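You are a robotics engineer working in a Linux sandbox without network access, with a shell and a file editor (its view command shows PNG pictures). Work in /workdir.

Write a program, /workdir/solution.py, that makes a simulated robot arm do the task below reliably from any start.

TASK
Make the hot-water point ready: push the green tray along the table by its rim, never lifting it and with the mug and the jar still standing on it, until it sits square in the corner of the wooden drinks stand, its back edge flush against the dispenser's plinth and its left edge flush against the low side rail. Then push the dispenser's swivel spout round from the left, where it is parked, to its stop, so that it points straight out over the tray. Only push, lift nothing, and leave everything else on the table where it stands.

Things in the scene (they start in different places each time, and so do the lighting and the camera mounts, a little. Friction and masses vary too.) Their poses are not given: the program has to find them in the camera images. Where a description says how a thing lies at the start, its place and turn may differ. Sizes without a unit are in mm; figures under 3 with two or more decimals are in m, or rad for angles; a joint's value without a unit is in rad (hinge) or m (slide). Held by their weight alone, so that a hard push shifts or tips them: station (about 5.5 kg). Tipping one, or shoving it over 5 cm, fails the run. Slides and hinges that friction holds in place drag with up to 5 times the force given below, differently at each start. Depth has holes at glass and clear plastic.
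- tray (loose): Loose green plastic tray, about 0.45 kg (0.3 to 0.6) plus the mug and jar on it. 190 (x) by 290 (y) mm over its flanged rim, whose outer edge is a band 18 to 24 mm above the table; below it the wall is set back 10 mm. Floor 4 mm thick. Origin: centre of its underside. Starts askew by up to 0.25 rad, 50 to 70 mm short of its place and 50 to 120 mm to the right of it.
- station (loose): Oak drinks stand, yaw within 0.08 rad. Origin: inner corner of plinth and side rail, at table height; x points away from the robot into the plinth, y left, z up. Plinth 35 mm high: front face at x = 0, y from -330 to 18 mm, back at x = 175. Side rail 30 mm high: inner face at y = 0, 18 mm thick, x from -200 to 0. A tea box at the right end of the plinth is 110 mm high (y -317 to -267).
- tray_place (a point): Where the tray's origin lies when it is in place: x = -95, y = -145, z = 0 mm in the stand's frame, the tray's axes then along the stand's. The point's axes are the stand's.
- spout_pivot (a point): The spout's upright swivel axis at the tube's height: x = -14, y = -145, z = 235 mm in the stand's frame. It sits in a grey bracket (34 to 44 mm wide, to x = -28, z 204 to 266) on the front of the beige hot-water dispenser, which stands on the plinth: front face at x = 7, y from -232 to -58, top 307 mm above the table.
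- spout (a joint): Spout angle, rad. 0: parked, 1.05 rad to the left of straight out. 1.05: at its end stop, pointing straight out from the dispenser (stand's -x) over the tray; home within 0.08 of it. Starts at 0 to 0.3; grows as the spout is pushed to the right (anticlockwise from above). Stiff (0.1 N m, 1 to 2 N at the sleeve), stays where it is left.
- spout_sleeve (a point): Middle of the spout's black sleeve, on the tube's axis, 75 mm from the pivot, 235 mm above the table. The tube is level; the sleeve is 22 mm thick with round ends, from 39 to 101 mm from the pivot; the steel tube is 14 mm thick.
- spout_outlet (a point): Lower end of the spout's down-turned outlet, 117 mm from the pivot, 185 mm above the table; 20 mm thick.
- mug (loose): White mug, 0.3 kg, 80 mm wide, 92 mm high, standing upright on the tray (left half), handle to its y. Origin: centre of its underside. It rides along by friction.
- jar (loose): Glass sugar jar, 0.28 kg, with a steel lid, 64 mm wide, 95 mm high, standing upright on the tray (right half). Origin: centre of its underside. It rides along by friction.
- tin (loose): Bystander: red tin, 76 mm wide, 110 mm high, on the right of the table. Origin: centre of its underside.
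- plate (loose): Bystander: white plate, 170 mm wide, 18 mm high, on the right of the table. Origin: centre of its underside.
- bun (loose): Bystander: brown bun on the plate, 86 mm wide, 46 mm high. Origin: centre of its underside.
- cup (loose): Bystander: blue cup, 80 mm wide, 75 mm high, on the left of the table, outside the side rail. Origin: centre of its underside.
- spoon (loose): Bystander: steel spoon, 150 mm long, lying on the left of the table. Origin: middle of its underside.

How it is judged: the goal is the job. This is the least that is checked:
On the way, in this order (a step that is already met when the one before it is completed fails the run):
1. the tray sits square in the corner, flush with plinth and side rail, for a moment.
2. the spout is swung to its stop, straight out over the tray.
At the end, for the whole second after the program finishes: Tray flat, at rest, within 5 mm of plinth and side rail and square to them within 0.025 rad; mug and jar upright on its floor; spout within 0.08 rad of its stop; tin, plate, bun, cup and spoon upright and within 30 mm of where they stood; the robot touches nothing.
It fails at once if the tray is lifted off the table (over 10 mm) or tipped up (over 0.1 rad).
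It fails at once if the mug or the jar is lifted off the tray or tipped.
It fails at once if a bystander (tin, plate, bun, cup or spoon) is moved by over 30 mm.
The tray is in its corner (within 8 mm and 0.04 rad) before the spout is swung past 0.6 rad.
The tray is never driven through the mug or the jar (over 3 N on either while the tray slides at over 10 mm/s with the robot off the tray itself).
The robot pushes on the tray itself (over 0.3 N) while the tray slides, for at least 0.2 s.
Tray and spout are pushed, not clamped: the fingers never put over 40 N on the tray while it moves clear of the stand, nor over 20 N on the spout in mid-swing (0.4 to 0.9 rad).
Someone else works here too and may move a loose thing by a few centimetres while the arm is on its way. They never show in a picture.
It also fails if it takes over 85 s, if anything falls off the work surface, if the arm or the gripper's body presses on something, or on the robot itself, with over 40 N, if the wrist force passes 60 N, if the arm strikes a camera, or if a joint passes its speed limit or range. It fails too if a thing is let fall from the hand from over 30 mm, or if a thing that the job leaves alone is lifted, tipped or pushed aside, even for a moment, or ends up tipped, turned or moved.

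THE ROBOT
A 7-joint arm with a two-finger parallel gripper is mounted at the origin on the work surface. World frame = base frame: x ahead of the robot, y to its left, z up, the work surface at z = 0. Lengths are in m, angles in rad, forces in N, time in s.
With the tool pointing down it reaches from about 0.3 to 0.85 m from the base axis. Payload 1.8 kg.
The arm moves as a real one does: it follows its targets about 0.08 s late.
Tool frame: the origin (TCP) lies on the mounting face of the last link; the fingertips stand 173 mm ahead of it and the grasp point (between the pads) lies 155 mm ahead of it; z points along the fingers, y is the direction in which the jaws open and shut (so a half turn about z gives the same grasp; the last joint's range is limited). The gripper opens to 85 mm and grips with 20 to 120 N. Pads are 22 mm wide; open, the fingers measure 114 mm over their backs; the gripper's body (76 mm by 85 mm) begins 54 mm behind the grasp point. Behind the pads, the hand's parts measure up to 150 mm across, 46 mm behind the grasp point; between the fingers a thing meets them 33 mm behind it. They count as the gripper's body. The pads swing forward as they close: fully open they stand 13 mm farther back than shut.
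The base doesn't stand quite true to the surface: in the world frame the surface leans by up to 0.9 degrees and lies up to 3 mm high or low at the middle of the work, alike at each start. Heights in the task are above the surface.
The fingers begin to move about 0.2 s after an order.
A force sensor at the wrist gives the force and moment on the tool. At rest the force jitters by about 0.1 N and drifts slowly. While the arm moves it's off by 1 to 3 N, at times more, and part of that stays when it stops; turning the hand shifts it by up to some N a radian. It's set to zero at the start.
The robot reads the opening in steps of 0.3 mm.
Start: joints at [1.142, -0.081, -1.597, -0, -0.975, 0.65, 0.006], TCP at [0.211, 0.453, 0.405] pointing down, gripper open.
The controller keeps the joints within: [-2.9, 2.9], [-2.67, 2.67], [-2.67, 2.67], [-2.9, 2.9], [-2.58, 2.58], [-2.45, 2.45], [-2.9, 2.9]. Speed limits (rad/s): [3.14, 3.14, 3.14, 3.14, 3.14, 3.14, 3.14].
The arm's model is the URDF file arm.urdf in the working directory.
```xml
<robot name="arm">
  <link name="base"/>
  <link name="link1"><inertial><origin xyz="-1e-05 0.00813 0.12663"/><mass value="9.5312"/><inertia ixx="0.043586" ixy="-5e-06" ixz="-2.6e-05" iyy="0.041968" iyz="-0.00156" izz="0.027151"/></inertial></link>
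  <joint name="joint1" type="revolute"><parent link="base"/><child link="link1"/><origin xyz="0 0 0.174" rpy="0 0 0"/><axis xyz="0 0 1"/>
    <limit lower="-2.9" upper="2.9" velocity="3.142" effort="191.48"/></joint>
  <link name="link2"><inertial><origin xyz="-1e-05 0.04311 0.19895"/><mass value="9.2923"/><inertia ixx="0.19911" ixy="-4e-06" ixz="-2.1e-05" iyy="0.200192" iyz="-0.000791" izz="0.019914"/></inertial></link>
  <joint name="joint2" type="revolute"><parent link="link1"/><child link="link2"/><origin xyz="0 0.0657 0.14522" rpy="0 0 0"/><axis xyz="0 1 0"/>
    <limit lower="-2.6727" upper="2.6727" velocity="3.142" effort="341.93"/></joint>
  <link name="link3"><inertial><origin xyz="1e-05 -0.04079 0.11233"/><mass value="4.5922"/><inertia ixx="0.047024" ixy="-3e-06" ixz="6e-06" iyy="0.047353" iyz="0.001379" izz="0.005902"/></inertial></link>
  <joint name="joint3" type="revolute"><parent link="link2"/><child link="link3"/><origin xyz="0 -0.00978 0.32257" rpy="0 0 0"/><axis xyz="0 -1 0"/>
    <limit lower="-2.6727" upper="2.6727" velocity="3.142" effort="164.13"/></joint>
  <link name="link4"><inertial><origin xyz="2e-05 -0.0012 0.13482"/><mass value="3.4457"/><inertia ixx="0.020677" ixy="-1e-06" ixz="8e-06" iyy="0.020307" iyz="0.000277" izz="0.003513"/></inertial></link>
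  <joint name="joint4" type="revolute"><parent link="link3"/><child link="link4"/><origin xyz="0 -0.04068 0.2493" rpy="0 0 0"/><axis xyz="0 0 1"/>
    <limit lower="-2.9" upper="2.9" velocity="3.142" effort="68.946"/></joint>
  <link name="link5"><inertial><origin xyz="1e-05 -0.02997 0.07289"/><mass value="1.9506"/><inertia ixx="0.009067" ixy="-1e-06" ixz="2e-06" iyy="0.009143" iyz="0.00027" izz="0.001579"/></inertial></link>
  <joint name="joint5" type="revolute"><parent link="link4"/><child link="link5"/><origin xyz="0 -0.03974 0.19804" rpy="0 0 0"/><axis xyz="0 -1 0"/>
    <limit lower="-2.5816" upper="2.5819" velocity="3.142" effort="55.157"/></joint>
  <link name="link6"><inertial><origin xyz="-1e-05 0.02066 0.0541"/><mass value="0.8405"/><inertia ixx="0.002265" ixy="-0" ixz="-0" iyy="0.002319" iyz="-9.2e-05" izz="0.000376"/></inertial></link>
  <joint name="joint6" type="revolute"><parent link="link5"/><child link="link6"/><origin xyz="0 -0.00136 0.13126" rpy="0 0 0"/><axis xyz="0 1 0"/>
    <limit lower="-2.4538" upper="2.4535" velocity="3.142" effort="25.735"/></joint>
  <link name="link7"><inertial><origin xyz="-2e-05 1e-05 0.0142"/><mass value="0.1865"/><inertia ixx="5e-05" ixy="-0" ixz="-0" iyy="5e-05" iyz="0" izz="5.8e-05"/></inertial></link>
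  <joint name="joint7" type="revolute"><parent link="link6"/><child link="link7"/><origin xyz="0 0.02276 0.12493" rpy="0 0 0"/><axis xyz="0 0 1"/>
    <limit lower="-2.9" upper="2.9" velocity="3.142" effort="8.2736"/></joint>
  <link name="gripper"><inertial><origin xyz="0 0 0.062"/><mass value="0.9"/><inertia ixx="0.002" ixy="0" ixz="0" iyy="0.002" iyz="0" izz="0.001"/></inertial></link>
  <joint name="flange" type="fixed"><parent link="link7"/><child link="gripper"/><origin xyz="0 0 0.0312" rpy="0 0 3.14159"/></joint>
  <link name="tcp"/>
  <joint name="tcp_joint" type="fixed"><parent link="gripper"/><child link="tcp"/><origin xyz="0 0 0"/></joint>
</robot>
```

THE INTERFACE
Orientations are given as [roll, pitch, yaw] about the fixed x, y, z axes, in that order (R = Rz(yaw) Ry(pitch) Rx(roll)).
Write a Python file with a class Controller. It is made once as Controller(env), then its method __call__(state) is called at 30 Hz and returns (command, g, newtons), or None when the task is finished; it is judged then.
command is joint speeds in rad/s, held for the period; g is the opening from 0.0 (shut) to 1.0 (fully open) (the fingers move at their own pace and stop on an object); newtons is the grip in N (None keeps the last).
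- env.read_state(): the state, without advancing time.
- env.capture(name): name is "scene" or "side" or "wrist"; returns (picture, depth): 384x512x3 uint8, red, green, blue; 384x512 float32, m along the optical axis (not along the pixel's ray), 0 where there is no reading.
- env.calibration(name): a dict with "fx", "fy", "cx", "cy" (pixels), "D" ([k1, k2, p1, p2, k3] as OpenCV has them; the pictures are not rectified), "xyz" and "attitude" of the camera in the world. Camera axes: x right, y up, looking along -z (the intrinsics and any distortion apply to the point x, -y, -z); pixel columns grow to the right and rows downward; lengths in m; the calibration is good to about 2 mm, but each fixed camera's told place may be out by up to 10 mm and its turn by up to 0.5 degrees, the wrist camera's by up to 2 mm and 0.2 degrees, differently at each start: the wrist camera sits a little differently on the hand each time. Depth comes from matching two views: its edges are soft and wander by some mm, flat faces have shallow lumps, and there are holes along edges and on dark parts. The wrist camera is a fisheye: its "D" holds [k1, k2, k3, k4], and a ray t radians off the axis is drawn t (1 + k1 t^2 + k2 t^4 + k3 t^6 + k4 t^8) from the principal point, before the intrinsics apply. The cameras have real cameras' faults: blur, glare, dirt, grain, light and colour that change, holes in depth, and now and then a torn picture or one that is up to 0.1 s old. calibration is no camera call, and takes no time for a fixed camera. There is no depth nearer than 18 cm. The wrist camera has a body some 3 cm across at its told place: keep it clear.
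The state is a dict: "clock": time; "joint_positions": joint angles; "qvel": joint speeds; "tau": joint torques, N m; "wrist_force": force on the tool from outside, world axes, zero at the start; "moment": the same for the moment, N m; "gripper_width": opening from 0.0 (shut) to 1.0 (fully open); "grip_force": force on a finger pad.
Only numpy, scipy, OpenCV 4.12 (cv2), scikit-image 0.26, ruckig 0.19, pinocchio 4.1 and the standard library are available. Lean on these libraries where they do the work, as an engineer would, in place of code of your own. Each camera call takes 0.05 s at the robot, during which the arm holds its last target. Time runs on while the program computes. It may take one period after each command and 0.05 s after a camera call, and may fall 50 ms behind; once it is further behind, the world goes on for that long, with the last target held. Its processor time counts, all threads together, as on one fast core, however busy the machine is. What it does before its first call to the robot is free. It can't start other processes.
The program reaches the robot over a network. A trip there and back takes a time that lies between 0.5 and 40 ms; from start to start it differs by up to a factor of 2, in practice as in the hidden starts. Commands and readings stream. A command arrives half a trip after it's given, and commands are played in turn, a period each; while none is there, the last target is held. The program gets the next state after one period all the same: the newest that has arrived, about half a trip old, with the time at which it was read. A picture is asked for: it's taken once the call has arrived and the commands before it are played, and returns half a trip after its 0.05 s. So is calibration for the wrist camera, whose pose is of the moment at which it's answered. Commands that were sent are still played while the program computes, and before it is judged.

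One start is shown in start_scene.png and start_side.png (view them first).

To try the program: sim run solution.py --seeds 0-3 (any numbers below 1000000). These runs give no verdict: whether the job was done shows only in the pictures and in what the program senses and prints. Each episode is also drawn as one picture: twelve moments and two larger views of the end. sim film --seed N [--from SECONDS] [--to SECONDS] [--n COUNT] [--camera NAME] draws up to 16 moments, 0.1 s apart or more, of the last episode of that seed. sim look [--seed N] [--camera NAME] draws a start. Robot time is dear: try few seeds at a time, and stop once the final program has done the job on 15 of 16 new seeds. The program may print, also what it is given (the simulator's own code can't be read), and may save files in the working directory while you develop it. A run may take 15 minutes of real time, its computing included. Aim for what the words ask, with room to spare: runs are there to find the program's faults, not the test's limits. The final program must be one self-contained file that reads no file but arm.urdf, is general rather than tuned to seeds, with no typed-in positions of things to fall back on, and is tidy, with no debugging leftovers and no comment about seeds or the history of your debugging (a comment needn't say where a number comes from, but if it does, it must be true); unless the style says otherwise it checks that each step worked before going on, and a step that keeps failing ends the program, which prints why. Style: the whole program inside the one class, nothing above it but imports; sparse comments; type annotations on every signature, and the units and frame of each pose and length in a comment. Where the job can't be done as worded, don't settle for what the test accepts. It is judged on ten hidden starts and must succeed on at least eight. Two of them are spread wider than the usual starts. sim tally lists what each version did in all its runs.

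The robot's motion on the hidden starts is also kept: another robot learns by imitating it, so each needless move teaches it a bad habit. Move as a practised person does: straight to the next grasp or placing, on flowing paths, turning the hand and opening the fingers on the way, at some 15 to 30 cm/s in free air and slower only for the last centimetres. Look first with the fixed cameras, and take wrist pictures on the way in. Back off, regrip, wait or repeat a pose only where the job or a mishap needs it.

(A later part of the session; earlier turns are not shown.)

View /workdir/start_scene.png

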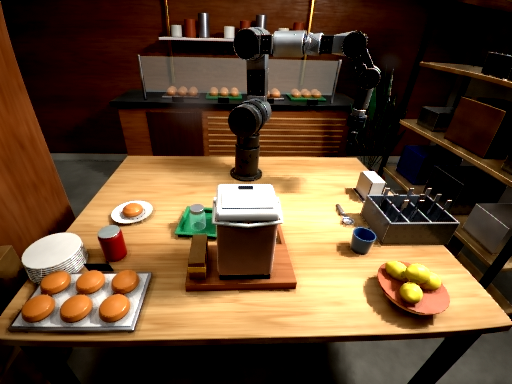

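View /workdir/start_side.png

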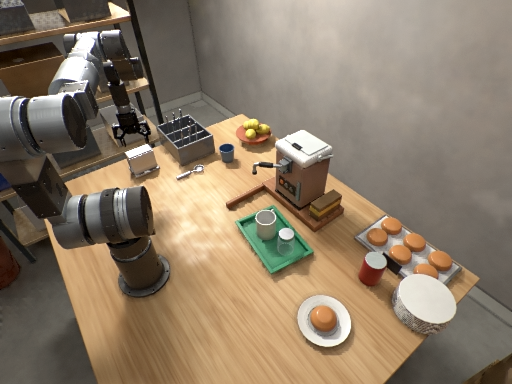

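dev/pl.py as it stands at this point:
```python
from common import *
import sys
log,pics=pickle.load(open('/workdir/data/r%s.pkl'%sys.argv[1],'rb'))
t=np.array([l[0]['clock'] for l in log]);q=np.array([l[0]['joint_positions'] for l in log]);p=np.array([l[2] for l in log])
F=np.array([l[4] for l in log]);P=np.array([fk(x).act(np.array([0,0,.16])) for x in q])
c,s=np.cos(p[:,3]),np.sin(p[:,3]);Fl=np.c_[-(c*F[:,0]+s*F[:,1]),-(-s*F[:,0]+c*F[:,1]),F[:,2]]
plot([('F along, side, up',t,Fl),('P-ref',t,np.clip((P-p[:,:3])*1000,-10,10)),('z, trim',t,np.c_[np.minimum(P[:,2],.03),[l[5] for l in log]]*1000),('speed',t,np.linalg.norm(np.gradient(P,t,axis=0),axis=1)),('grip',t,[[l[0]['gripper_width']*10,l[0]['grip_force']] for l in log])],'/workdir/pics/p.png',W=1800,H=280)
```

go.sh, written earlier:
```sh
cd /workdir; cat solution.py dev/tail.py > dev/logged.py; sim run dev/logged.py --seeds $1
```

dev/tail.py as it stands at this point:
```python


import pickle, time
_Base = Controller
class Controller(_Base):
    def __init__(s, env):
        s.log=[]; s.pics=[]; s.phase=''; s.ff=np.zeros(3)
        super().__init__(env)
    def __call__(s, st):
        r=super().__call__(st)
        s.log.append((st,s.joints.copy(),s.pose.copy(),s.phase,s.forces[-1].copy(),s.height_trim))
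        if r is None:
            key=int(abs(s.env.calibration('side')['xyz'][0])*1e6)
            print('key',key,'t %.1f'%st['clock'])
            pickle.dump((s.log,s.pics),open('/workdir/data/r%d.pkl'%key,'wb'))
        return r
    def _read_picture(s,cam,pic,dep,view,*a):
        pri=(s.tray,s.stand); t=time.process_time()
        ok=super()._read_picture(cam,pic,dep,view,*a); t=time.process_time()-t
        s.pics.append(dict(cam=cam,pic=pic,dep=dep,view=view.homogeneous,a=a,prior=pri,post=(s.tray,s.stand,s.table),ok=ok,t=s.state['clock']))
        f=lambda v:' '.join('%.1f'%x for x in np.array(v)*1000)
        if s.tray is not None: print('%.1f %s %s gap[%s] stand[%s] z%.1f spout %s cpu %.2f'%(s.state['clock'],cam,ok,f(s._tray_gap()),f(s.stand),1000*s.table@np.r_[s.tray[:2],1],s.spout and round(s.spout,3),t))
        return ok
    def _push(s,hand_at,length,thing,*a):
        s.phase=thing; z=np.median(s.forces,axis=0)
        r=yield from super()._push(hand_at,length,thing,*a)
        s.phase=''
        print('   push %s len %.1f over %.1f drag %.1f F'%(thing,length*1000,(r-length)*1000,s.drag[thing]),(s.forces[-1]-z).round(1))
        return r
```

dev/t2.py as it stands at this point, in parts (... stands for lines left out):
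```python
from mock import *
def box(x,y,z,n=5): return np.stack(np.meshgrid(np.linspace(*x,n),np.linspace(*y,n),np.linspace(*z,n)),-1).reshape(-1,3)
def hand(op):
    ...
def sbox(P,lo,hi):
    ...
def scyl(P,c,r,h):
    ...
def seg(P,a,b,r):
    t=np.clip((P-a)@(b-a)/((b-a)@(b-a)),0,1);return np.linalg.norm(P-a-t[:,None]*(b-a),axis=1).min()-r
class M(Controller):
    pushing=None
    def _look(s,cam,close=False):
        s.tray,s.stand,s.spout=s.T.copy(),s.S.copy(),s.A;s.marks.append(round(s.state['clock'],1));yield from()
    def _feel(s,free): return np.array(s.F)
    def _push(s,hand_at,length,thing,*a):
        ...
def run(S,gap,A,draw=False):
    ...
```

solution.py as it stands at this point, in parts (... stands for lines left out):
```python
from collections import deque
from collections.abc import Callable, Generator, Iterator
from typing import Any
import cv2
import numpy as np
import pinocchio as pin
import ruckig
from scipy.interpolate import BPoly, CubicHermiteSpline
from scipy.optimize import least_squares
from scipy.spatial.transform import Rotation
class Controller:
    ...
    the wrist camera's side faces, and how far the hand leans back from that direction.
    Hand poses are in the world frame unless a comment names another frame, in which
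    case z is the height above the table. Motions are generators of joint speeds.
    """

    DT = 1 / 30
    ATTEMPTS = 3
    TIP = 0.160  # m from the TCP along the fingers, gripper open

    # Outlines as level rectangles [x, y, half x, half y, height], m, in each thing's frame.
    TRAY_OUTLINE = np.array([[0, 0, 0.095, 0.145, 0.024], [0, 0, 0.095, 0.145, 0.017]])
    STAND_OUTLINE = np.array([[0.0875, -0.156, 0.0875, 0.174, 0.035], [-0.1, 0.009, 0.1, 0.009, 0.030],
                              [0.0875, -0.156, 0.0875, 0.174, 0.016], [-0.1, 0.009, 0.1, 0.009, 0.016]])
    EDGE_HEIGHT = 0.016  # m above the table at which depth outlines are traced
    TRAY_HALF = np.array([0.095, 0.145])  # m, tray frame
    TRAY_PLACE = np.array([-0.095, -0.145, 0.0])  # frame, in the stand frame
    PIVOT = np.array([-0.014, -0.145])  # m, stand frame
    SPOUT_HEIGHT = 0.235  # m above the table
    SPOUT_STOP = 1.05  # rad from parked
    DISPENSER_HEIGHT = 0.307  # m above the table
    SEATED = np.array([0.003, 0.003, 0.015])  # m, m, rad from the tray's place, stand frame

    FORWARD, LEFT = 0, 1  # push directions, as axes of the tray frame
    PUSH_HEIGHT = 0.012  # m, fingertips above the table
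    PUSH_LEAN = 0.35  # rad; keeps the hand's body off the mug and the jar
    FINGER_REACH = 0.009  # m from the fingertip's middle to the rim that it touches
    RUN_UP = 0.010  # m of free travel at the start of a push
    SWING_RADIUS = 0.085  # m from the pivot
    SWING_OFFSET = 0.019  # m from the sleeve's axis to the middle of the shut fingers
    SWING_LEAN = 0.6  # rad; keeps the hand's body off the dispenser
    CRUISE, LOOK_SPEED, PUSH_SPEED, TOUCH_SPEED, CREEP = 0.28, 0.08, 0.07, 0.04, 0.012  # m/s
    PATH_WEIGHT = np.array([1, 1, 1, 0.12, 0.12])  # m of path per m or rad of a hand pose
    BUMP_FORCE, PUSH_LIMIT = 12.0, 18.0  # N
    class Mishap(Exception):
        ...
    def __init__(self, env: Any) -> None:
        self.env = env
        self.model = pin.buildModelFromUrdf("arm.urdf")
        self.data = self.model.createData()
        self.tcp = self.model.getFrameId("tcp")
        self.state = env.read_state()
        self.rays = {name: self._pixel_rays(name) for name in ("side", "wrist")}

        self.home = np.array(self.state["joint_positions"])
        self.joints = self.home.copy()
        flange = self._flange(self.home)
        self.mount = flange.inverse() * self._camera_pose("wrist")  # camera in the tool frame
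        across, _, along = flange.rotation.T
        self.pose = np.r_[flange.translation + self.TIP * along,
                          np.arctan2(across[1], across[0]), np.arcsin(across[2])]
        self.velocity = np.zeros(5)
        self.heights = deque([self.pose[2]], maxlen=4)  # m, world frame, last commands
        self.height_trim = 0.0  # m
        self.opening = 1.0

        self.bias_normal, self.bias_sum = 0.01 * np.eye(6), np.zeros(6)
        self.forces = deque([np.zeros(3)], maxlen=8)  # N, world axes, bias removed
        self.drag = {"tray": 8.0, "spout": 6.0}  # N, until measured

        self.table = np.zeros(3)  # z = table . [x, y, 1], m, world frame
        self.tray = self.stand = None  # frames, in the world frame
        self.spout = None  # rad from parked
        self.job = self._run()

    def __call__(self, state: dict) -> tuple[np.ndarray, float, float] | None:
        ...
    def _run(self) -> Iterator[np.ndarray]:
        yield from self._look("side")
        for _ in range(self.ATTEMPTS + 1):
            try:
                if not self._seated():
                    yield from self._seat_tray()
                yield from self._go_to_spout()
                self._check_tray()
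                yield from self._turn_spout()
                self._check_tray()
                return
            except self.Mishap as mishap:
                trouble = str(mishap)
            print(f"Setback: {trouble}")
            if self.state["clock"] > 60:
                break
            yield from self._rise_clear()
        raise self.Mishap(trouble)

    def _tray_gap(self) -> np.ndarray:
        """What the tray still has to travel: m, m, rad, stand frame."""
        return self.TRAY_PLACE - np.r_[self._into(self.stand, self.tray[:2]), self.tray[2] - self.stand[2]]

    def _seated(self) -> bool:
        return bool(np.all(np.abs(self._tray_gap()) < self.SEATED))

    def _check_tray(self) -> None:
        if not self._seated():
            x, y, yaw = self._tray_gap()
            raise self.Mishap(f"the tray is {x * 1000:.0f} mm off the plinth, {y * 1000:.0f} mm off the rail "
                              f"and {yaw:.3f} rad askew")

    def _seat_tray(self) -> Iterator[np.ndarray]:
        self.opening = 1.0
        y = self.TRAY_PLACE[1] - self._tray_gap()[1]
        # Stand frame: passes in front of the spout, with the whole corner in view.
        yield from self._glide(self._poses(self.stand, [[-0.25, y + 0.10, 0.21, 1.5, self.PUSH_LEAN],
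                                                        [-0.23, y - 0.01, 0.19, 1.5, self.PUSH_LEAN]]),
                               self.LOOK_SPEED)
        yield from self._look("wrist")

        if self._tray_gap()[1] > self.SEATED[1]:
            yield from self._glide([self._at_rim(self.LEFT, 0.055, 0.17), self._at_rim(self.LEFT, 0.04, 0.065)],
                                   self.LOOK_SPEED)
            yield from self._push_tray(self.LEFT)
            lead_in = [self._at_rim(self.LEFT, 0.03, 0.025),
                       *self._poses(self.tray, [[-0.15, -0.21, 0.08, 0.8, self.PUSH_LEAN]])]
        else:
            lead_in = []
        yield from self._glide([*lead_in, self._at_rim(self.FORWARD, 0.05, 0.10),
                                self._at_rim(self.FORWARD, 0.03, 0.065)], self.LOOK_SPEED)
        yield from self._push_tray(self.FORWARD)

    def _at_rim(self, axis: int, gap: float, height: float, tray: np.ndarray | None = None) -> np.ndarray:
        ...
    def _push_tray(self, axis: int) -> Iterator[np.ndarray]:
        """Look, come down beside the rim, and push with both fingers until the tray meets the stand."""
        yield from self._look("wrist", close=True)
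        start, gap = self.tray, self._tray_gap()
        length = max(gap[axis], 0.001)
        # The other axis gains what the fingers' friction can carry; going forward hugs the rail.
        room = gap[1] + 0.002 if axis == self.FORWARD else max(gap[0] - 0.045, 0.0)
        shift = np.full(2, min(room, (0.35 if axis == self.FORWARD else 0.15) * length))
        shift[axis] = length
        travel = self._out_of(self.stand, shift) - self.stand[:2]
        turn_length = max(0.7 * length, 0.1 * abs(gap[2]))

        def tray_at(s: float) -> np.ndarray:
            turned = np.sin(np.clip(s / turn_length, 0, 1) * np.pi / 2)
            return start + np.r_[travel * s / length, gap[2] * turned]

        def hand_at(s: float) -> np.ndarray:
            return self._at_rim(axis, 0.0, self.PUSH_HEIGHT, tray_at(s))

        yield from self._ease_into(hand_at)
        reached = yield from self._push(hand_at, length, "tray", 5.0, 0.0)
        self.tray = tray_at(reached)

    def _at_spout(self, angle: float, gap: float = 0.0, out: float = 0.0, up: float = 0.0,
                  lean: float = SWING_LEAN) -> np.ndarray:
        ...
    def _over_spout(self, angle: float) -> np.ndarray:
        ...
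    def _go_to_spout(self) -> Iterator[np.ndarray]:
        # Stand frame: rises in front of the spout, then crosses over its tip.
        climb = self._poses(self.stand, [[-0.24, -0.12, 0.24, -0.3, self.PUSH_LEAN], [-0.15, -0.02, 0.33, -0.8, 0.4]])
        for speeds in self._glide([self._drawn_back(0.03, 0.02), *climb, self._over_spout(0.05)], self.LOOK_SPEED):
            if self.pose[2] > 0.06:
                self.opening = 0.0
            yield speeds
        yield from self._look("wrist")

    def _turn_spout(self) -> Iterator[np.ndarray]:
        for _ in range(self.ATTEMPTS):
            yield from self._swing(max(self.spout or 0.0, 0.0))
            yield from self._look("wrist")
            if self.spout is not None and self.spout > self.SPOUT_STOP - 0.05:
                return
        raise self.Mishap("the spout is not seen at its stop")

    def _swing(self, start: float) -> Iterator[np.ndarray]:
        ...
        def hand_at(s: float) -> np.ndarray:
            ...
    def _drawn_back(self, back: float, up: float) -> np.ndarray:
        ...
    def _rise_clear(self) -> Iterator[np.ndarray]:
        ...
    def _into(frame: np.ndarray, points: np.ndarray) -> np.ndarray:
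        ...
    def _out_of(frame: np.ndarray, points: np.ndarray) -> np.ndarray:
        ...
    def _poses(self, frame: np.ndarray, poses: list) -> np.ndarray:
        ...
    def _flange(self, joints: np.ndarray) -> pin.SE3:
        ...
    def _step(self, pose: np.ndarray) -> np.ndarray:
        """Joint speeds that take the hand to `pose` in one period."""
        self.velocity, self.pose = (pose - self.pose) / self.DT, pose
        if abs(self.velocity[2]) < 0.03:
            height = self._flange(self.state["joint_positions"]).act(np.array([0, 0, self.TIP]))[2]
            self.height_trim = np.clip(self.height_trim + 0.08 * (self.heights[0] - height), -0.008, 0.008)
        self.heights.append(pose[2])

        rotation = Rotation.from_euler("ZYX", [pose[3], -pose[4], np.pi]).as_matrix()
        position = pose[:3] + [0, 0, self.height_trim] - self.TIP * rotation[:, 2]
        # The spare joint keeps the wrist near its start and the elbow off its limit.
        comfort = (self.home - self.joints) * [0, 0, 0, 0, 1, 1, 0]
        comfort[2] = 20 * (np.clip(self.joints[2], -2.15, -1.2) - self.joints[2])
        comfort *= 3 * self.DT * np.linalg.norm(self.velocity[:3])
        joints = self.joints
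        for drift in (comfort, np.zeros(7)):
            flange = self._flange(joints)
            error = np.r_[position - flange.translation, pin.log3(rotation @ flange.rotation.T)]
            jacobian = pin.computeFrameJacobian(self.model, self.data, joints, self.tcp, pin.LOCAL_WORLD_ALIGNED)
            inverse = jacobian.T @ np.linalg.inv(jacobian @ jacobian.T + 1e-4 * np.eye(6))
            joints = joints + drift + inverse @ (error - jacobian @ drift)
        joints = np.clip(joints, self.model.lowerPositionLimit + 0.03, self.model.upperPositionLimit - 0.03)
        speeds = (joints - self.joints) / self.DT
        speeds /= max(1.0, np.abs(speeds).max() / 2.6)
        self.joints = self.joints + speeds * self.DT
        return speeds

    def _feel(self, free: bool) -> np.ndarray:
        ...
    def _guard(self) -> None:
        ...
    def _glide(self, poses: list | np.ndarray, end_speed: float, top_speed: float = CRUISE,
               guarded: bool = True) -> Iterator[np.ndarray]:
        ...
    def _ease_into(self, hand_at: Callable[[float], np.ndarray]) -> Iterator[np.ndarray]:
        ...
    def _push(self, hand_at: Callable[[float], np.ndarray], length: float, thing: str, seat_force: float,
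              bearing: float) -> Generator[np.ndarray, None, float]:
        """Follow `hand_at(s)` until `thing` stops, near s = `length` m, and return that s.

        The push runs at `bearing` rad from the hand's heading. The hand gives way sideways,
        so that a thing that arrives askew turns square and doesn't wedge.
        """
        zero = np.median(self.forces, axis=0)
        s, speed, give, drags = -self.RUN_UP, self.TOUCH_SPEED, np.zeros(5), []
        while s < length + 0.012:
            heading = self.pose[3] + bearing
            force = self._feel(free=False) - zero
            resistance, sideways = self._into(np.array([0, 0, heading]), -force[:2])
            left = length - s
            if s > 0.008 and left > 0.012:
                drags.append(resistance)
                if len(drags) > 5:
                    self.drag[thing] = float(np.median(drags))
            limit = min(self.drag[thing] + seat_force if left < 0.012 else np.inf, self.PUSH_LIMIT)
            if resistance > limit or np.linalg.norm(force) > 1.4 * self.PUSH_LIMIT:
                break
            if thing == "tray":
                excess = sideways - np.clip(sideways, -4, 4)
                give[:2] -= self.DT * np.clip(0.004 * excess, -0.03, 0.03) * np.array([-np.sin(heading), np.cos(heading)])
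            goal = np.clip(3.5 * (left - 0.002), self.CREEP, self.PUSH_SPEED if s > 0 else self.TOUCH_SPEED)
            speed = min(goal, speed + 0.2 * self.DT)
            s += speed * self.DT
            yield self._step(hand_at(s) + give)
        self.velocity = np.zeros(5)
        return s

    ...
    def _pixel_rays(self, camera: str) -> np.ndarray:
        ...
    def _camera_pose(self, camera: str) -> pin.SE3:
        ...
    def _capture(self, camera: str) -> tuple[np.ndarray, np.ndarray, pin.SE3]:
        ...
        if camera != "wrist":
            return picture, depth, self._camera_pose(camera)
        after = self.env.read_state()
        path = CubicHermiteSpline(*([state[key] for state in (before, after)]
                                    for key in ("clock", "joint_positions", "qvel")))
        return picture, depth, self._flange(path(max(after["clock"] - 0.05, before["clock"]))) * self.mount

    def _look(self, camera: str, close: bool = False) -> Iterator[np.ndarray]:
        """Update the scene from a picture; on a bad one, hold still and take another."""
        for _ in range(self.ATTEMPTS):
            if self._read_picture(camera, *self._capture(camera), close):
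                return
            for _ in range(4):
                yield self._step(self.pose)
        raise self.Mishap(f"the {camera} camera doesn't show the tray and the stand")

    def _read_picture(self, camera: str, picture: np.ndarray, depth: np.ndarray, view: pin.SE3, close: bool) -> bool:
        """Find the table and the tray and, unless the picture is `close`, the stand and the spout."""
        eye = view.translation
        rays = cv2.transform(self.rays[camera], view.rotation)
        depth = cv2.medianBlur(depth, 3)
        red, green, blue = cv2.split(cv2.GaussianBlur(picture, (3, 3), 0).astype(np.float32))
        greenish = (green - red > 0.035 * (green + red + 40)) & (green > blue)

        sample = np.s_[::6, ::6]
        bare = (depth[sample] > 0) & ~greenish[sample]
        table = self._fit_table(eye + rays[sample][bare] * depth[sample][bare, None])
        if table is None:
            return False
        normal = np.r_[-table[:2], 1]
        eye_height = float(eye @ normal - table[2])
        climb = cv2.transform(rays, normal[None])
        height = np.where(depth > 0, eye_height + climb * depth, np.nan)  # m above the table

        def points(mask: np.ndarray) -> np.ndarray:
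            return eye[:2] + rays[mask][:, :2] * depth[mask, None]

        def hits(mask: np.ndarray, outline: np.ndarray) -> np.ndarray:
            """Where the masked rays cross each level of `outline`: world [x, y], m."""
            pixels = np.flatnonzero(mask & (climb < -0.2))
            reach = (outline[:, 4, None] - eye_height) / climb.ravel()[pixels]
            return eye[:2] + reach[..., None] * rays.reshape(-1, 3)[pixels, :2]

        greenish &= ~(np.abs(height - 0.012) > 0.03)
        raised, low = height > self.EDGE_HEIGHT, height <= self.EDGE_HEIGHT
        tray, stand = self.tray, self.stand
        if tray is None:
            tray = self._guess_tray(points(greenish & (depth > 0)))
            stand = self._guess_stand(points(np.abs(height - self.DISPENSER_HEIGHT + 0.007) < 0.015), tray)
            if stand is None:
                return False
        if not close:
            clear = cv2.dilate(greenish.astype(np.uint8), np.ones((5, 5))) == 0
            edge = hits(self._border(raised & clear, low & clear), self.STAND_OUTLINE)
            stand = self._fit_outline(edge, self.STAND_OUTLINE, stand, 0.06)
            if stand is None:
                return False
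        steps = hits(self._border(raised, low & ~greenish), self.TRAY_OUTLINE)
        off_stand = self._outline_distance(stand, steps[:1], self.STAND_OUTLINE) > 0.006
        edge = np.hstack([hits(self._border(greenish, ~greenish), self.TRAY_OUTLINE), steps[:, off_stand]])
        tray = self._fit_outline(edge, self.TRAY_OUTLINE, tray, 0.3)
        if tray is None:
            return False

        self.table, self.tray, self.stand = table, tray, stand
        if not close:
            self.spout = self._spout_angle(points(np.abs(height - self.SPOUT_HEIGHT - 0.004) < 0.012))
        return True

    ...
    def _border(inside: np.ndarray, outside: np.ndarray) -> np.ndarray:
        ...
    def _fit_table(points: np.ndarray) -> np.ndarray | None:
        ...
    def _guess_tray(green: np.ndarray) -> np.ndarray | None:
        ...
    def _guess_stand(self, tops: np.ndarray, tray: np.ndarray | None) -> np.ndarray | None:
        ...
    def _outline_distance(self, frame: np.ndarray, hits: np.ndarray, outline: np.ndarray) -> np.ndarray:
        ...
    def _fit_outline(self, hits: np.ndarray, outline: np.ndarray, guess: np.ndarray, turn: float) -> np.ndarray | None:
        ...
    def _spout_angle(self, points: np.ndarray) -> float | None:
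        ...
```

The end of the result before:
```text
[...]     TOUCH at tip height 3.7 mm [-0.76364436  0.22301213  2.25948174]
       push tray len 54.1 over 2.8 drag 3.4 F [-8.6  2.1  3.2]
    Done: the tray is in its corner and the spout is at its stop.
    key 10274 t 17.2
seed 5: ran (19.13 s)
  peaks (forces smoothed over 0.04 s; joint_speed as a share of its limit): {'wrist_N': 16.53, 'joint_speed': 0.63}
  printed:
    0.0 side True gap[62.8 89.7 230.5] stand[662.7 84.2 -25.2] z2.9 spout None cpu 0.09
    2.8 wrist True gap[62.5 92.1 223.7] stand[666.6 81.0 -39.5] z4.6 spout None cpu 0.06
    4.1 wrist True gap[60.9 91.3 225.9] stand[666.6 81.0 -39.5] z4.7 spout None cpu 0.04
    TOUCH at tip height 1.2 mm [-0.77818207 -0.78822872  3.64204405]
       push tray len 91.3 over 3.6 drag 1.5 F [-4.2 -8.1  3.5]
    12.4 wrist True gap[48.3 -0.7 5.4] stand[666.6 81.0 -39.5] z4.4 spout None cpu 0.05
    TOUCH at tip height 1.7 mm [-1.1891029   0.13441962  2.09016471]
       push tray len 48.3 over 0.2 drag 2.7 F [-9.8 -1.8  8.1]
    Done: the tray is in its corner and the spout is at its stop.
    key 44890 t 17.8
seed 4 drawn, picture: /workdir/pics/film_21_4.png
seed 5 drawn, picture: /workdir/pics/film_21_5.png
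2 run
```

```bash
cd /workdir/dev; python pl.py 10274; cp ../pics/p.png ../pics/p1.png; python pl.py 44890; python -c "
import cv2,numpy as np
a,b=cv2.imread('../pics/p1.png'),cv2.imread('../pics/p.png');cv2.imwrite('../pics/p.png',np.vstack([a[:840],b[:840]]))"
```

View /workdir/pics/p.png

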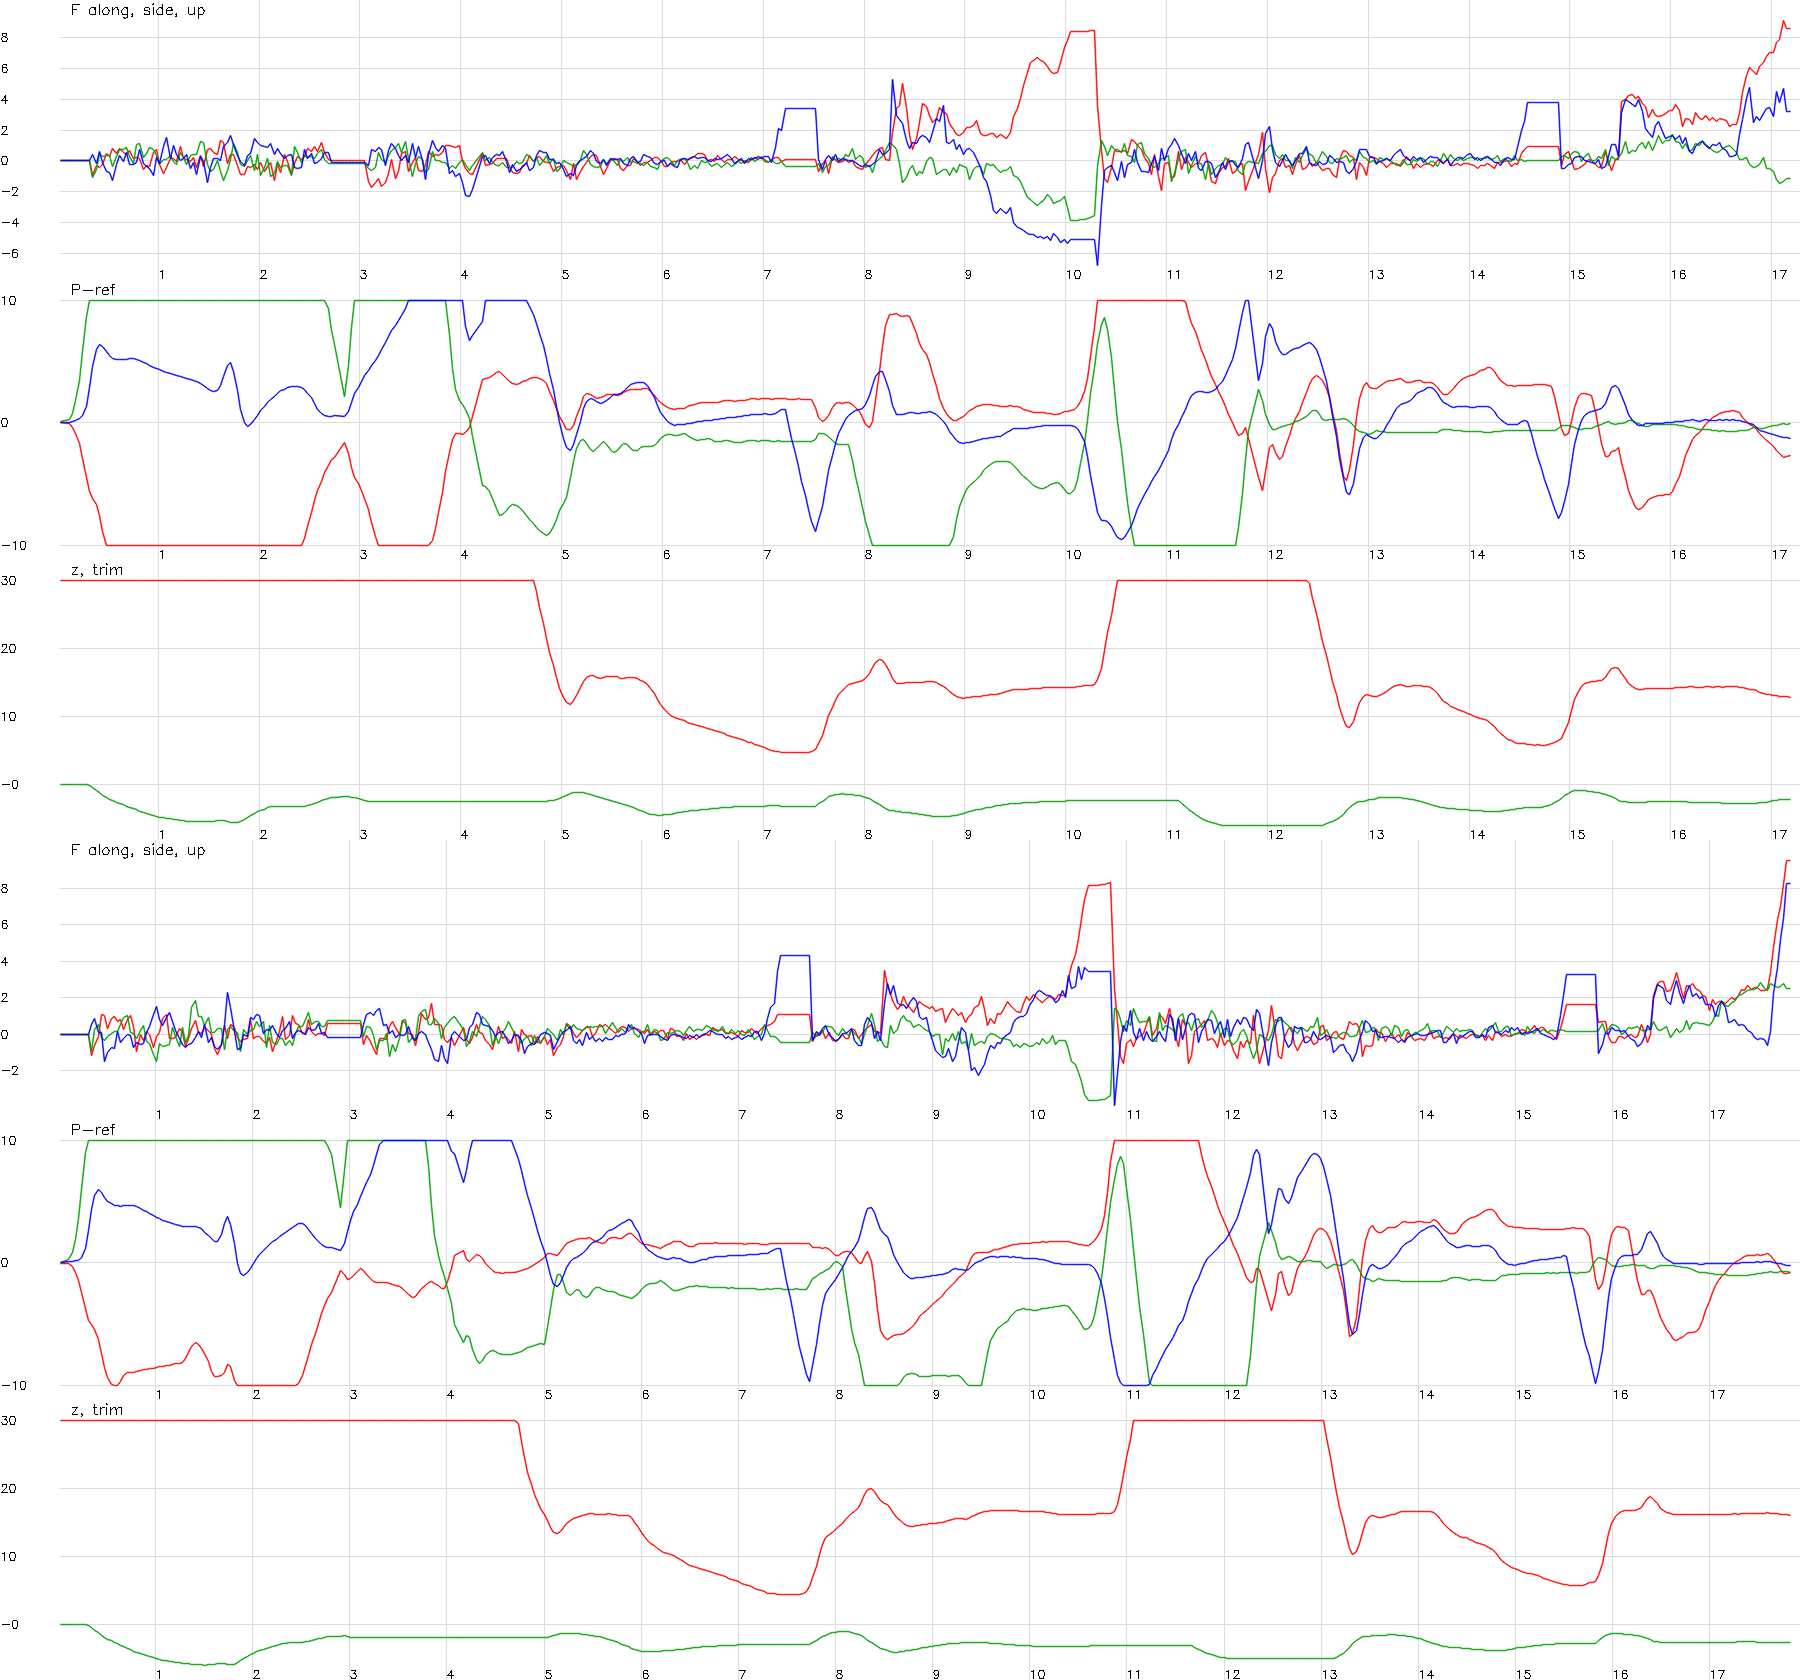

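```bash
cd /workdir; python - <<'E'
s=open('solution.py').read()
def rep(a,b):
    global s
    assert s.count(a)==1,a
    s=s.replace(a,b)
rep('''        self.home = np.array(self.state["joint_positions"])
        self.joints = self.home.copy()
        flange = self._flange(self.home)
        self.mount = flange.inverse() * self._camera_pose("wrist")  # camera in the tool frame
''','''        measured = np.array(self.state["joint_positions"])
        self.mount = self._flange(measured).inverse() * self._camera_pose("wrist")  # camera in the tool frame, m
        # The speeds add to the arm's first target, and the arm rests a little below that.
        self.joints = self.START if np.allclose(measured, self.START, atol=0.02) else measured
        flange = self._flange(self.joints)
''')
rep('''        self.heights = deque([self.pose[2]], maxlen=4)  # m, world frame, last commands
        self.height_trim = 0.0  # m
''','')
rep("    TIP = 0.160","    START = np.array([1.142, -0.081, -1.597, 0.0, -0.975, 0.65, 0.006])  # joint angles\n    TIP = 0.160")
a=s.index("        if abs(self.velocity[2]) < 0.03");b=s.index("        rotation = Rotation.from_euler(\"ZYX\"")
s=s[:a]+s[b:]
rep(" + [0, 0, self.height_trim]","")
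rep("self.home - self.joints","self.START - self.joints")
rep('''                give[:2] -= self.DT * np.clip(0.004 * excess, -0.03, 0.03) * np.array([-np.sin(heading), np.cos(heading)])
''','''                give[:2] -= self.DT * np.clip(0.003 * excess, -0.03, 0.03) * np.array([-np.sin(heading), np.cos(heading)])
                give[2] = np.clip(give[2] + self.DT * 0.0012 * (force[2] - np.clip(force[2], 0, 2.5)), -0.004, 0.002)
''')
rep('"tray", 5.0,','"tray", 4.0,')
open('solution.py','w').write(s)
t=open('dev/tail.py').read()
t=t.replace('s.height_trim','0').replace("            key=int","""            s.first=s.pics[0]['post']; s.tray=s.stand=None
            s._read_picture('side',*s._capture('side'),False)
            if s.stand is not None and s.first[1] is not None: print('   stand moved',((s.stand-s.first[1])*1000).round(1))
            key=int""")
open('dev/tail.py','w').write(t)
E
timeout 1800 sh dev/go.sh 1-4 | grep -v drawn
```

```text
seed 1: ran (19.19 s)
  peaks (forces smoothed over 0.04 s; joint_speed as a share of its limit): {'wrist_N': 11.77, 'joint_speed': 0.63}
  printed:
    0.0 side True gap[61.5 61.3 -17.8] stand[712.2 154.6 71.0] z-5.9 spout None cpu 0.09
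    2.7 wrist True gap[62.5 62.3 -21.7] stand[710.4 159.3 72.3] z4.7 spout None cpu 0.07
    3.9 wrist True gap[61.4 62.6 -20.2] stand[710.4 159.3 72.3] z4.5 spout None cpu 0.05
       push tray len 62.6 over 2.1 drag 2.2 F [-2.3 -7.3  2.7]
    8.6 wrist True gap[52.4 -4.2 5.6] stand[710.4 159.3 72.3] z3.9 spout None cpu 0.04
       push tray len 52.4 over 3.1 drag 2.0 F [-7.2  0.2  6.7]
    13.4 wrist True gap[-1.0 1.4 -3.6] stand[710.8 162.5 69.7] z2.7 spout 0.082 cpu 0.05
       push spout len 82.3 over 5.2 drag 5.2 F [-4.2  9.3  5.8]
    17.8 wrist True gap[0.8 0.4 -1.6] stand[710.3 162.2 73.3] z4.1 spout 1.055 cpu 0.05
    Done: the tray is in its corner and the spout is at its stop.
    17.8 side True gap[0.9 1.2 5.6] stand[712.0 154.5 78.2] z-5.8 spout None cpu 0.05
       stand moved [-0.2 -0.1  7.2]
    key 25706 t 17.8
seed 2: ran (19.88 s)
  peaks (forces smoothed over 0.04 s; joint_speed as a share of its limit): {'wrist_N': 12.34, 'joint_speed': 0.63}
  printed:
    0.0 side True gap[56.8 106.8 117.0] stand[651.7 50.6 -59.2] z3.6 spout None cpu 0.11
    3.0 wrist True gap[56.4 108.0 110.7] stand[644.9 32.6 -69.8] z1.9 spout None cpu 0.06
    4.3 wrist True gap[57.7 101.2 112.3] stand[644.9 32.6 -69.8] z3.2 spout None cpu 0.05
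       push tray len 101.2 over 8.7 drag 2.3 F [-3.2 -7.2  1.6]
    10.1 wrist True gap[47.3 -7.2 1.6] stand[644.9 32.6 -69.8] z3.5 spout None cpu 0.04
       push tray len 47.3 over -0.4 drag 2.5 F [-7.9  1.9  6.8]
    14.5 wrist True gap[-0.6 2.2 -2.9] stand[639.4 41.9 -66.2] z1.0 spout 0.16 cpu 0.06
       push spout len 75.7 over 1.5 drag 2.3 F [-0.5  7.8  3.9]
    18.4 wrist True gap[-0.0 2.0 -0.4] stand[641.2 40.9 -68.5] z2.3 spout 1.046 cpu 0.07
    Done: the tray is in its corner and the spout is at its stop.
    18.4 side True gap[-0.7 2.2 12.1] stand[649.9 50.5 -51.6] z4.8 spout None cpu 0.08
       stand moved [-1.8 -0.1  7.6]
    key 28351 t 18.4
seed 3: ran (19.22 s)
  peaks (forces smoothed over 0.04 s; joint_speed as a share of its limit): {'wrist_N': 14.52, 'joint_speed': 0.63}
  printed:
    0.0 side True gap[62.1 82.5 -87.9] stand[691.0 189.2 19.4] z-3.0 spout None cpu 0.11
    2.5 wrist True gap[62.2 87.7 -114.3] stand[686.4 191.1 11.7] z5.8 spout None cpu 0.05
    3.8 wrist True gap[62.1 87.2 -119.6] stand[686.4 191.1 11.7] z5.9 spout None cpu 0.05
       push tray len 87.2 over 1.1 drag 2.8 F [-2.8 -8.9  3.4]
    8.9 wrist True gap[50.7 -1.7 2.7] stand[686.4 191.1 11.7] z5.2 spout None cpu 0.03
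       push tray len 50.7 over 2.6 drag 3.1 F [-9.1 -2.3  7.6]
    13.6 wrist True gap[-1.0 -1.4 -1.1] stand[684.7 191.8 13.3] z4.0 spout 0.011 cpu 0.07
       push spout len 88.3 over 2.5 drag 3.8 F [-4.1  8.3  5.2]
    17.8 wrist True gap[0.3 -1.5 2.7] stand[685.1 192.3 14.9] z5.2 spout 1.05 cpu 0.07
    Done: the tray is in its corner and the spout is at its stop.
    17.8 side True gap[-3.5 -1.9 2.7] stand[690.1 189.9 11.9] z-3.5 spout None cpu 0.09
       stand moved [-0.8  0.7 -7.5]
    key 45913 t 17.8
seed 4: ran (18.74 s)
  peaks (forces smoothed over 0.04 s; joint_speed as a share of its limit): {'wrist_N': 8.49, 'joint_speed': 0.63}
  printed:
    0.0 side True gap[62.0 64.0 -186.0] stand[697.1 87.3 -62.9] z-6.6 spout None cpu 0.13
    2.8 wrist True gap[62.6 64.2 -184.5] stand[700.3 82.9 -67.1] z3.6 spout None cpu 0.08
    4.1 wrist True gap[62.5 64.2 -185.2] stand[700.3 82.9 -67.1] z3.1 spout None cpu 0.04
       push tray len 64.2 over -2.5 drag 2.3 F [-3.  -6.7  2.6]
    8.4 wrist True gap[57.7 -0.7 -18.5] stand[700.3 82.9 -67.1] z2.1 spout None cpu 0.05
       push tray len 57.7 over 4.2 drag 2.4 F [-6.6 -0.5  2.7]
    13.4 wrist True gap[-1.1 -1.4 -2.8] stand[699.8 82.3 -69.5] z1.8 spout 0.157 cpu 0.08
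       push spout len 75.9 over 0.6 drag 1.8 F [0.6 7.2 2.5]
    17.3 wrist True gap[-0.2 -1.0 -1.1] stand[700.1 83.7 -66.6] z3.2 spout 1.047 cpu 0.07
    Done: the tray is in its corner and the spout is at its stop.
    17.3 side True gap[0.8 -2.8 -1.6] stand[697.7 85.5 -62.2] z-6.4 spout None cpu 0.06
       stand moved [ 0.6 -1.9  0.7]
    key 10274 t 17.3
4 run
```

```bash
cd /workdir; python - <<'E'
s=open('solution.py').read()
def rep(a,b,n=1):
    global s
    assert s.count(a)==n,a
    s=s.replace(a,b)
rep("                self._check_tray()\n","                yield from self._check_tray()\n",2)
rep('''    def _check_tray(self) -> None:
''','''    def _check_tray(self) -> Iterator[np.ndarray]:
        if not self._seated():
            yield from self._look_again()
''')
rep('''            if self.spout is not None and self.spout > self.SPOUT_STOP - 0.05:
                return
''','''            if not self._spout_home():
                yield from self._look_again()
            if self._spout_home():
                return
''')
rep('''    def _turn_spout(''','''    def _spout_home(self) -> bool:
        return self.spout is not None and self.spout > self.SPOUT_STOP - 0.05

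    def _turn_spout(''')
rep("room = gap[1] + 0.002 if","room = max(gap[1], 0.0) + 0.003 if")
rep("while s < length + 0.012","while s < length + 0.02")
rep('''            if thing == "tray":
                excess = sideways - np.clip(sideways, -4, 4)
                give[:2] -= self.DT * np.clip(0.003 * excess, -0.03, 0.03) * np.array([-np.sin(heading), np.cos(heading)])
                give[2] = np.clip(give[2] + self.DT * 0.0012 * (force[2] - np.clip(force[2], 0, 2.5)), -0.004, 0.002)
''','''            slip = np.clip(0.003 * (sideways - np.clip(sideways, -3.5, 3.5)), -0.03, 0.03)
            give[:2] -= self.DT * slip * np.array([-np.sin(heading), np.cos(heading)])
            give[2] = np.clip(give[2] + self.DT * 0.0012 * (force[2] - np.clip(force[2], 0, 2.5)), -0.004, 0.002)
''')
rep("[[-0.25, y + 0.10, 0.21, 1.5,","[[-0.25, y + 0.10, 0.19, 1.5,")
rep("SEATED = np.array([0.003, 0.003, 0.015])","SEATED = np.array([0.0035, 0.0035, 0.015])")
a=s.index("    def _look(self");b=s.index("    def _read_picture")
s=s[:a]+'''    def _look(self, camera: str, close: bool = False, known: bool = True) -> Iterator[np.ndarray]:
        """Update the scene from a picture. A stale one makes a `known` table or stand jump, and is taken again."""
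        table, stand = self.table, self.stand
        seen = self._read_picture(camera, *self._capture(camera), close)
        if seen and known:
            rise = (self.table - table) @ np.r_[self.tray[:2], 1]
            seen = abs(rise) < 0.004 and np.linalg.norm(self.stand[:2] - stand[:2]) < 0.007
        if not seen:
            yield from self._look_again(camera, close)

    def _look_again(self, camera: str = "wrist", close: bool = False) -> Iterator[np.ndarray]:
        """Update the scene from a picture taken at rest."""
        for _ in range(self.ATTEMPTS):
            for _ in range(6):
                yield self._step(self.pose)
            if self._read_picture(camera, *self._capture(camera), close):
                return
        raise self.Mishap(f"the {camera} camera doesn't show the tray and the stand")

'''+s[b:]
rep('self._look("side")','self._look("side", known=False)')
rep('''        yield from self._look("wrist")

        if self._tray_gap''','''        yield from self._look("wrist", known=False)

        if self._tray_gap''')
open('solution.py','w').write(s)
E
sed -i 's/def _look(s,cam,close=False)/def _look(s,cam,close=False,known=True)/' dev/t2.py
timeout 3000 sh dev/go.sh 5-12 | grep -v -e drawn -e 'side True'; sim tally
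```

```text
seed 5: ran (19.3 s)
  peaks (forces smoothed over 0.04 s; joint_speed as a share of its limit): {'wrist_N': 13.42, 'joint_speed': 0.63}
  printed:
    2.8 wrist True gap[62.7 92.2 224.5] stand[666.9 80.7 -40.5] z4.7 spout None cpu 0.09
    4.1 wrist True gap[60.8 91.1 225.9] stand[666.9 80.7 -40.5] z4.7 spout None cpu 0.04
       push tray len 91.1 over 1.3 drag 2.0 F [-3.2 -7.3  0.7]
    9.1 wrist True gap[47.5 -0.6 3.4] stand[666.9 80.7 -40.5] z4.4 spout None cpu 0.05
       push tray len 47.5 over 1.9 drag 1.9 F [-8.5 -2.9  7.5]
    13.8 wrist True gap[-2.3 -1.0 -7.6] stand[671.0 79.9 -56.1] z1.4 spout -0.005 cpu 0.05
       push spout len 89.3 over 1.6 drag 2.3 F [-1.3  7.4  3. ]
    17.9 wrist True gap[-0.3 -1.7 -2.1] stand[667.3 81.0 -39.1] z4.7 spout 1.044 cpu 0.06
    Done: the tray is in its corner and the spout is at its stop.
       stand moved [ 0.5 -0.2 -7.7]
    key 44890 t 17.9
seed 6: ran (18.87 s)
  peaks (forces smoothed over 0.04 s; joint_speed as a share of its limit): {'wrist_N': 15.16, 'joint_speed': 0.63}
  printed:
    2.2 wrist True gap[58.0 73.3 -92.5] stand[616.0 228.7 -23.1] z6.6 spout None cpu 0.07
    3.5 wrist True gap[56.7 73.2 -91.9] stand[616.0 228.7 -23.1] z6.1 spout None cpu 0.05
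       push tray len 73.2 over 1.9 drag 2.5 F [-3.  -8.7  3.6]
    8.6 wrist True gap[50.1 -2.0 0.5] stand[616.0 228.7 -23.1] z4.8 spout None cpu 0.04
       push tray len 50.1 over 2.7 drag 4.9 F [-10.4  -2.1   9.3]
    13.4 wrist True gap[-2.9 -0.6 1.1] stand[613.3 230.5 -23.9] z4.7 spout 0.272 cpu 0.06
       push spout len 66.2 over 4.3 drag 4.8 F [-3.5  9.6  2. ]
    17.4 wrist True gap[0.7 -1.3 -0.0] stand[612.9 230.1 -18.0] z5.5 spout 1.047 cpu 0.05
    Done: the tray is in its corner and the spout is at its stop.
       stand moved [ 1.4 -1.5  0.9]
    key 26875 t 17.4
seed 7: ran (19.96 s)
  peaks (forces smoothed over 0.04 s; joint_speed as a share of its limit): {'wrist_N': 13.69, 'joint_speed': 0.63}
  printed:
    2.8 wrist True gap[53.7 121.1 -149.1] stand[680.4 125.1 -45.6] z5.2 spout None cpu 0.08
    4.2 wrist True gap[53.3 122.8 -149.9] stand[680.4 125.1 -45.6] z4.3 spout None cpu 0.05
       push tray len 122.8 over 0.2 drag 2.6 F [-2.4 -7.6  2.9]
    9.6 wrist True gap[47.5 -1.7 2.8] stand[680.4 125.1 -45.6] z3.5 spout None cpu 0.05
       push tray len 47.5 over 2.7 drag 3.4 F [-9.1 -2.2  7.9]
    14.3 wrist True gap[-1.1 -0.6 0.5] stand[677.9 125.5 -45.2] z3.5 spout 0.055 cpu 0.06
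       push spout len 84.5 over 3.6 drag 4.0 F [-1.9  8.4  2.9]
    18.5 wrist True gap[-0.9 -1.5 -0.2] stand[678.3 125.6 -43.4] z4.7 spout 1.043 cpu 0.06
    Done: the tray is in its corner and the spout is at its stop.
       stand moved [ 1.3  1.3 -1. ]
    key 44813 t 18.5
seed 8: ran (19.15 s)
  peaks (forces smoothed over 0.04 s; joint_speed as a share of its limit): {'wrist_N': 14.02, 'joint_speed': 0.63}
  printed:
    2.5 wrist True gap[62.8 90.7 196.2] stand[682.8 219.1 40.7] z6.2 spout None cpu 0.09
    3.8 wrist True gap[61.5 90.3 195.2] stand[682.8 219.1 40.7] z5.4 spout None cpu 0.03
       push tray len 90.3 over 1.4 drag 3.4 F [-2.5 -8.9  1.2]
    8.9 wrist True gap[50.4 -1.9 -0.5] stand[682.8 219.1 40.7] z4.5 spout None cpu 0.05
       push tray len 50.4 over 5.0 drag 4.3 F [-9.2 -2.6  8.2]
    13.8 wrist True gap[-1.4 -1.3 -4.2] stand[680.4 220.3 43.3] z4.5 spout 0.239 cpu 0.06
       push spout len 69.0 over 3.0 drag 3.6 F [-2.5  8.4  2.9]
    17.7 wrist True gap[0.4 -1.3 0.0] stand[680.9 220.2 43.6] z5.4 spout 1.042 cpu 0.05
    Done: the tray is in its corner and the spout is at its stop.
       stand moved [ 0.8  1.  -3.1]
    key 11930 t 17.7
seed 9: ran (18.76 s)
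  peaks (forces smoothed over 0.04 s; joint_speed as a share of its limit): {'wrist_N': 12.8, 'joint_speed': 0.63}
  printed:
    2.4 wrist True gap[52.3 59.8 237.3] stand[652.4 197.4 42.5] z6.9 spout None cpu 0.06
    3.7 wrist True gap[51.3 58.6 237.5] stand[652.4 197.4 42.5] z7.2 spout None cpu 0.06
       push tray len 58.6 over 2.8 drag 2.5 F [-3.2 -8.5  1.4]
    8.5 wrist True gap[49.7 -5.8 22.1] stand[652.4 197.4 42.5] z-1.2 spout None cpu 0.04
    8.7 wrist True gap[47.2 -2.9 4.2] stand[652.4 197.4 42.5] z6.2 spout None cpu 0.04
       push tray len 47.2 over 2.0 drag 2.0 F [-7.6 -1.9  6.6]
    13.4 wrist True gap[-2.1 -2.4 -2.4] stand[650.1 198.0 40.1] z5.5 spout 0.179 cpu 0.06
       push spout len 74.0 over 2.2 drag 5.7 F [-1.9  9.7  2.6]
    17.3 wrist True gap[-0.2 -1.8 1.3] stand[650.6 197.5 50.9] z6.6 spout 1.037 cpu 0.05
    Done: the tray is in its corner and the spout is at its stop.
       stand moved [ 0.9  0.1 -4. ]
    key 13021 t 17.3
seed 10: ran (19.56 s)
  peaks (forces smoothed over 0.04 s; joint_speed as a share of its limit): {'wrist_N': 10.16, 'joint_speed': 0.63}
  printed:
    2.7 wrist True gap[67.6 72.3 35.5] stand[722.6 109.7 -60.0] z3.3 spout None cpu 0.07
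    4.0 wrist True gap[66.7 72.5 36.1] stand[722.6 109.7 -60.0] z3.7 spout None cpu 0.05
       push tray len 72.5 over 2.0 drag 1.9 F [-3.2 -7.5  2.5]
    8.9 wrist True gap[56.7 -3.5 -1.5] stand[722.6 109.7 -60.0] z3.0 spout None cpu 0.03
       push tray len 56.7 over 5.5 drag 2.7 F [-7.1 -0.1  3.5]
    14.0 wrist True gap[-0.9 -1.0 -2.3] stand[723.0 112.3 -55.8] z1.4 spout 0.135 cpu 0.07
       push spout len 77.8 over 3.9 drag 4.3 F [-2.5  8.7  3.6]
    18.1 wrist True gap[0.4 -1.2 2.3] stand[722.2 112.6 -52.1] z2.6 spout 1.057 cpu 0.06
    Done: the tray is in its corner and the spout is at its stop.
       stand moved [-1.3 -0.2  5.2]
    key 8676 t 18.1
seed 11: ran (19.99 s)
  peaks (forces smoothed over 0.04 s; joint_speed as a share of its limit): {'wrist_N': 10.94, 'joint_speed': 0.63}
  printed:
    2.6 wrist True gap[51.7 115.9 -222.4] stand[669.6 150.9 -77.9] z3.8 spout None cpu 0.08
    4.1 wrist True gap[51.9 114.7 -223.7] stand[669.6 150.9 -77.9] z3.5 spout None cpu 0.04
       push tray len 114.7 over 3.2 drag 2.3 F [-2.6 -7.8  3.2]
    9.7 wrist True gap[46.4 -3.7 12.0] stand[669.6 150.9 -77.9] z0.8 spout None cpu 0.04
       push tray len 46.4 over 2.9 drag 3.7 F [-9.1 -1.4  4.3]
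    14.5 wrist True gap[0.2 -0.9 -1.0] stand[664.6 153.9 -75.4] z2.1 spout 0.015 cpu 0.06
       push spout len 88.0 over 1.4 drag 2.0 F [0.1 6.7 2.4]
    18.6 wrist True gap[1.4 -0.9 -0.8] stand[666.3 152.7 -76.8] z2.8 spout 1.041 cpu 0.04
    Done: the tray is in its corner and the spout is at its stop.
       stand moved [-4.4 -0.2  4.5]
    key 17255 t 18.6
seed 12: ran (18.93 s)
  peaks (forces smoothed over 0.04 s; joint_speed as a share of its limit): {'wrist_N': 15.5, 'joint_speed': 0.64}
  printed:
    2.0 wrist True gap[65.4 73.2 -200.6] stand[629.8 280.5 -56.2] z7.5 spout None cpu 0.06
    3.4 wrist True gap[63.8 72.9 -200.0] stand[629.8 280.5 -56.2] z7.0 spout None cpu 0.03
       push tray len 72.9 over 1.2 drag 2.5 F [-2.9 -7.4  3.2]
    8.5 wrist True gap[56.4 -2.0 -1.7] stand[629.8 280.5 -56.2] z5.5 spout None cpu 0.03
       push tray len 56.4 over 2.8 drag 3.0 F [-9.8 -1.6  7.6]
    13.3 wrist True gap[-1.8 -0.8 -2.0] stand[629.6 281.9 -57.2] z6.0 spout 0.083 cpu 0.06
       push spout len 82.2 over 3.6 drag 4.2 F [-5.   8.8  6.1]
    17.5 wrist True gap[-0.2 -1.7 1.0] stand[628.4 282.0 -50.0] z6.9 spout 1.049 cpu 0.05
    Done: the tray is in its corner and the spout is at its stop.
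       stand moved [ 0.8 -0.5  1.9]
    key 43804 t 17.5
8 run
version 1, dev/grab.py: 4 runs, on seeds 0-3; peak wrist force 0 N, highest fall 0 mm, largest shift of a thing to be left alone 0 mm
version 2, dev/survey.py: 2 runs, on seeds 0-1; peak wrist force 6 N, highest fall 0 mm, largest shift of a thing to be left alone 0 mm
version 3, dev/grab.py: 12 runs, on seeds 4-15; peak wrist force 0 N, highest fall 0 mm, largest shift of a thing to be left alone 0 mm
version 4, dev/logged.py: 1 runs, on seeds 0; peak wrist force 19 N, highest fall 0 mm, largest shift of a thing to be left alone 0 mm
version 5, dev/touch_run.py: 2 runs, on seeds 4-5; peak wrist force 16 N, highest fall 0 mm, largest shift of a thing to be left alone 0 mm
version 6, dev/logged.py: 4 runs, on seeds 1-4; peak wrist force 14 N, highest fall 0 mm, largest shift of a thing to be left alone 0 mm
version 7, dev/logged.py: 8 runs, on seeds 5-12; peak wrist force 16 N, highest fall 1 mm, largest shift of a thing to be left alone 0 mm
The program as it stands hasn't run.
```

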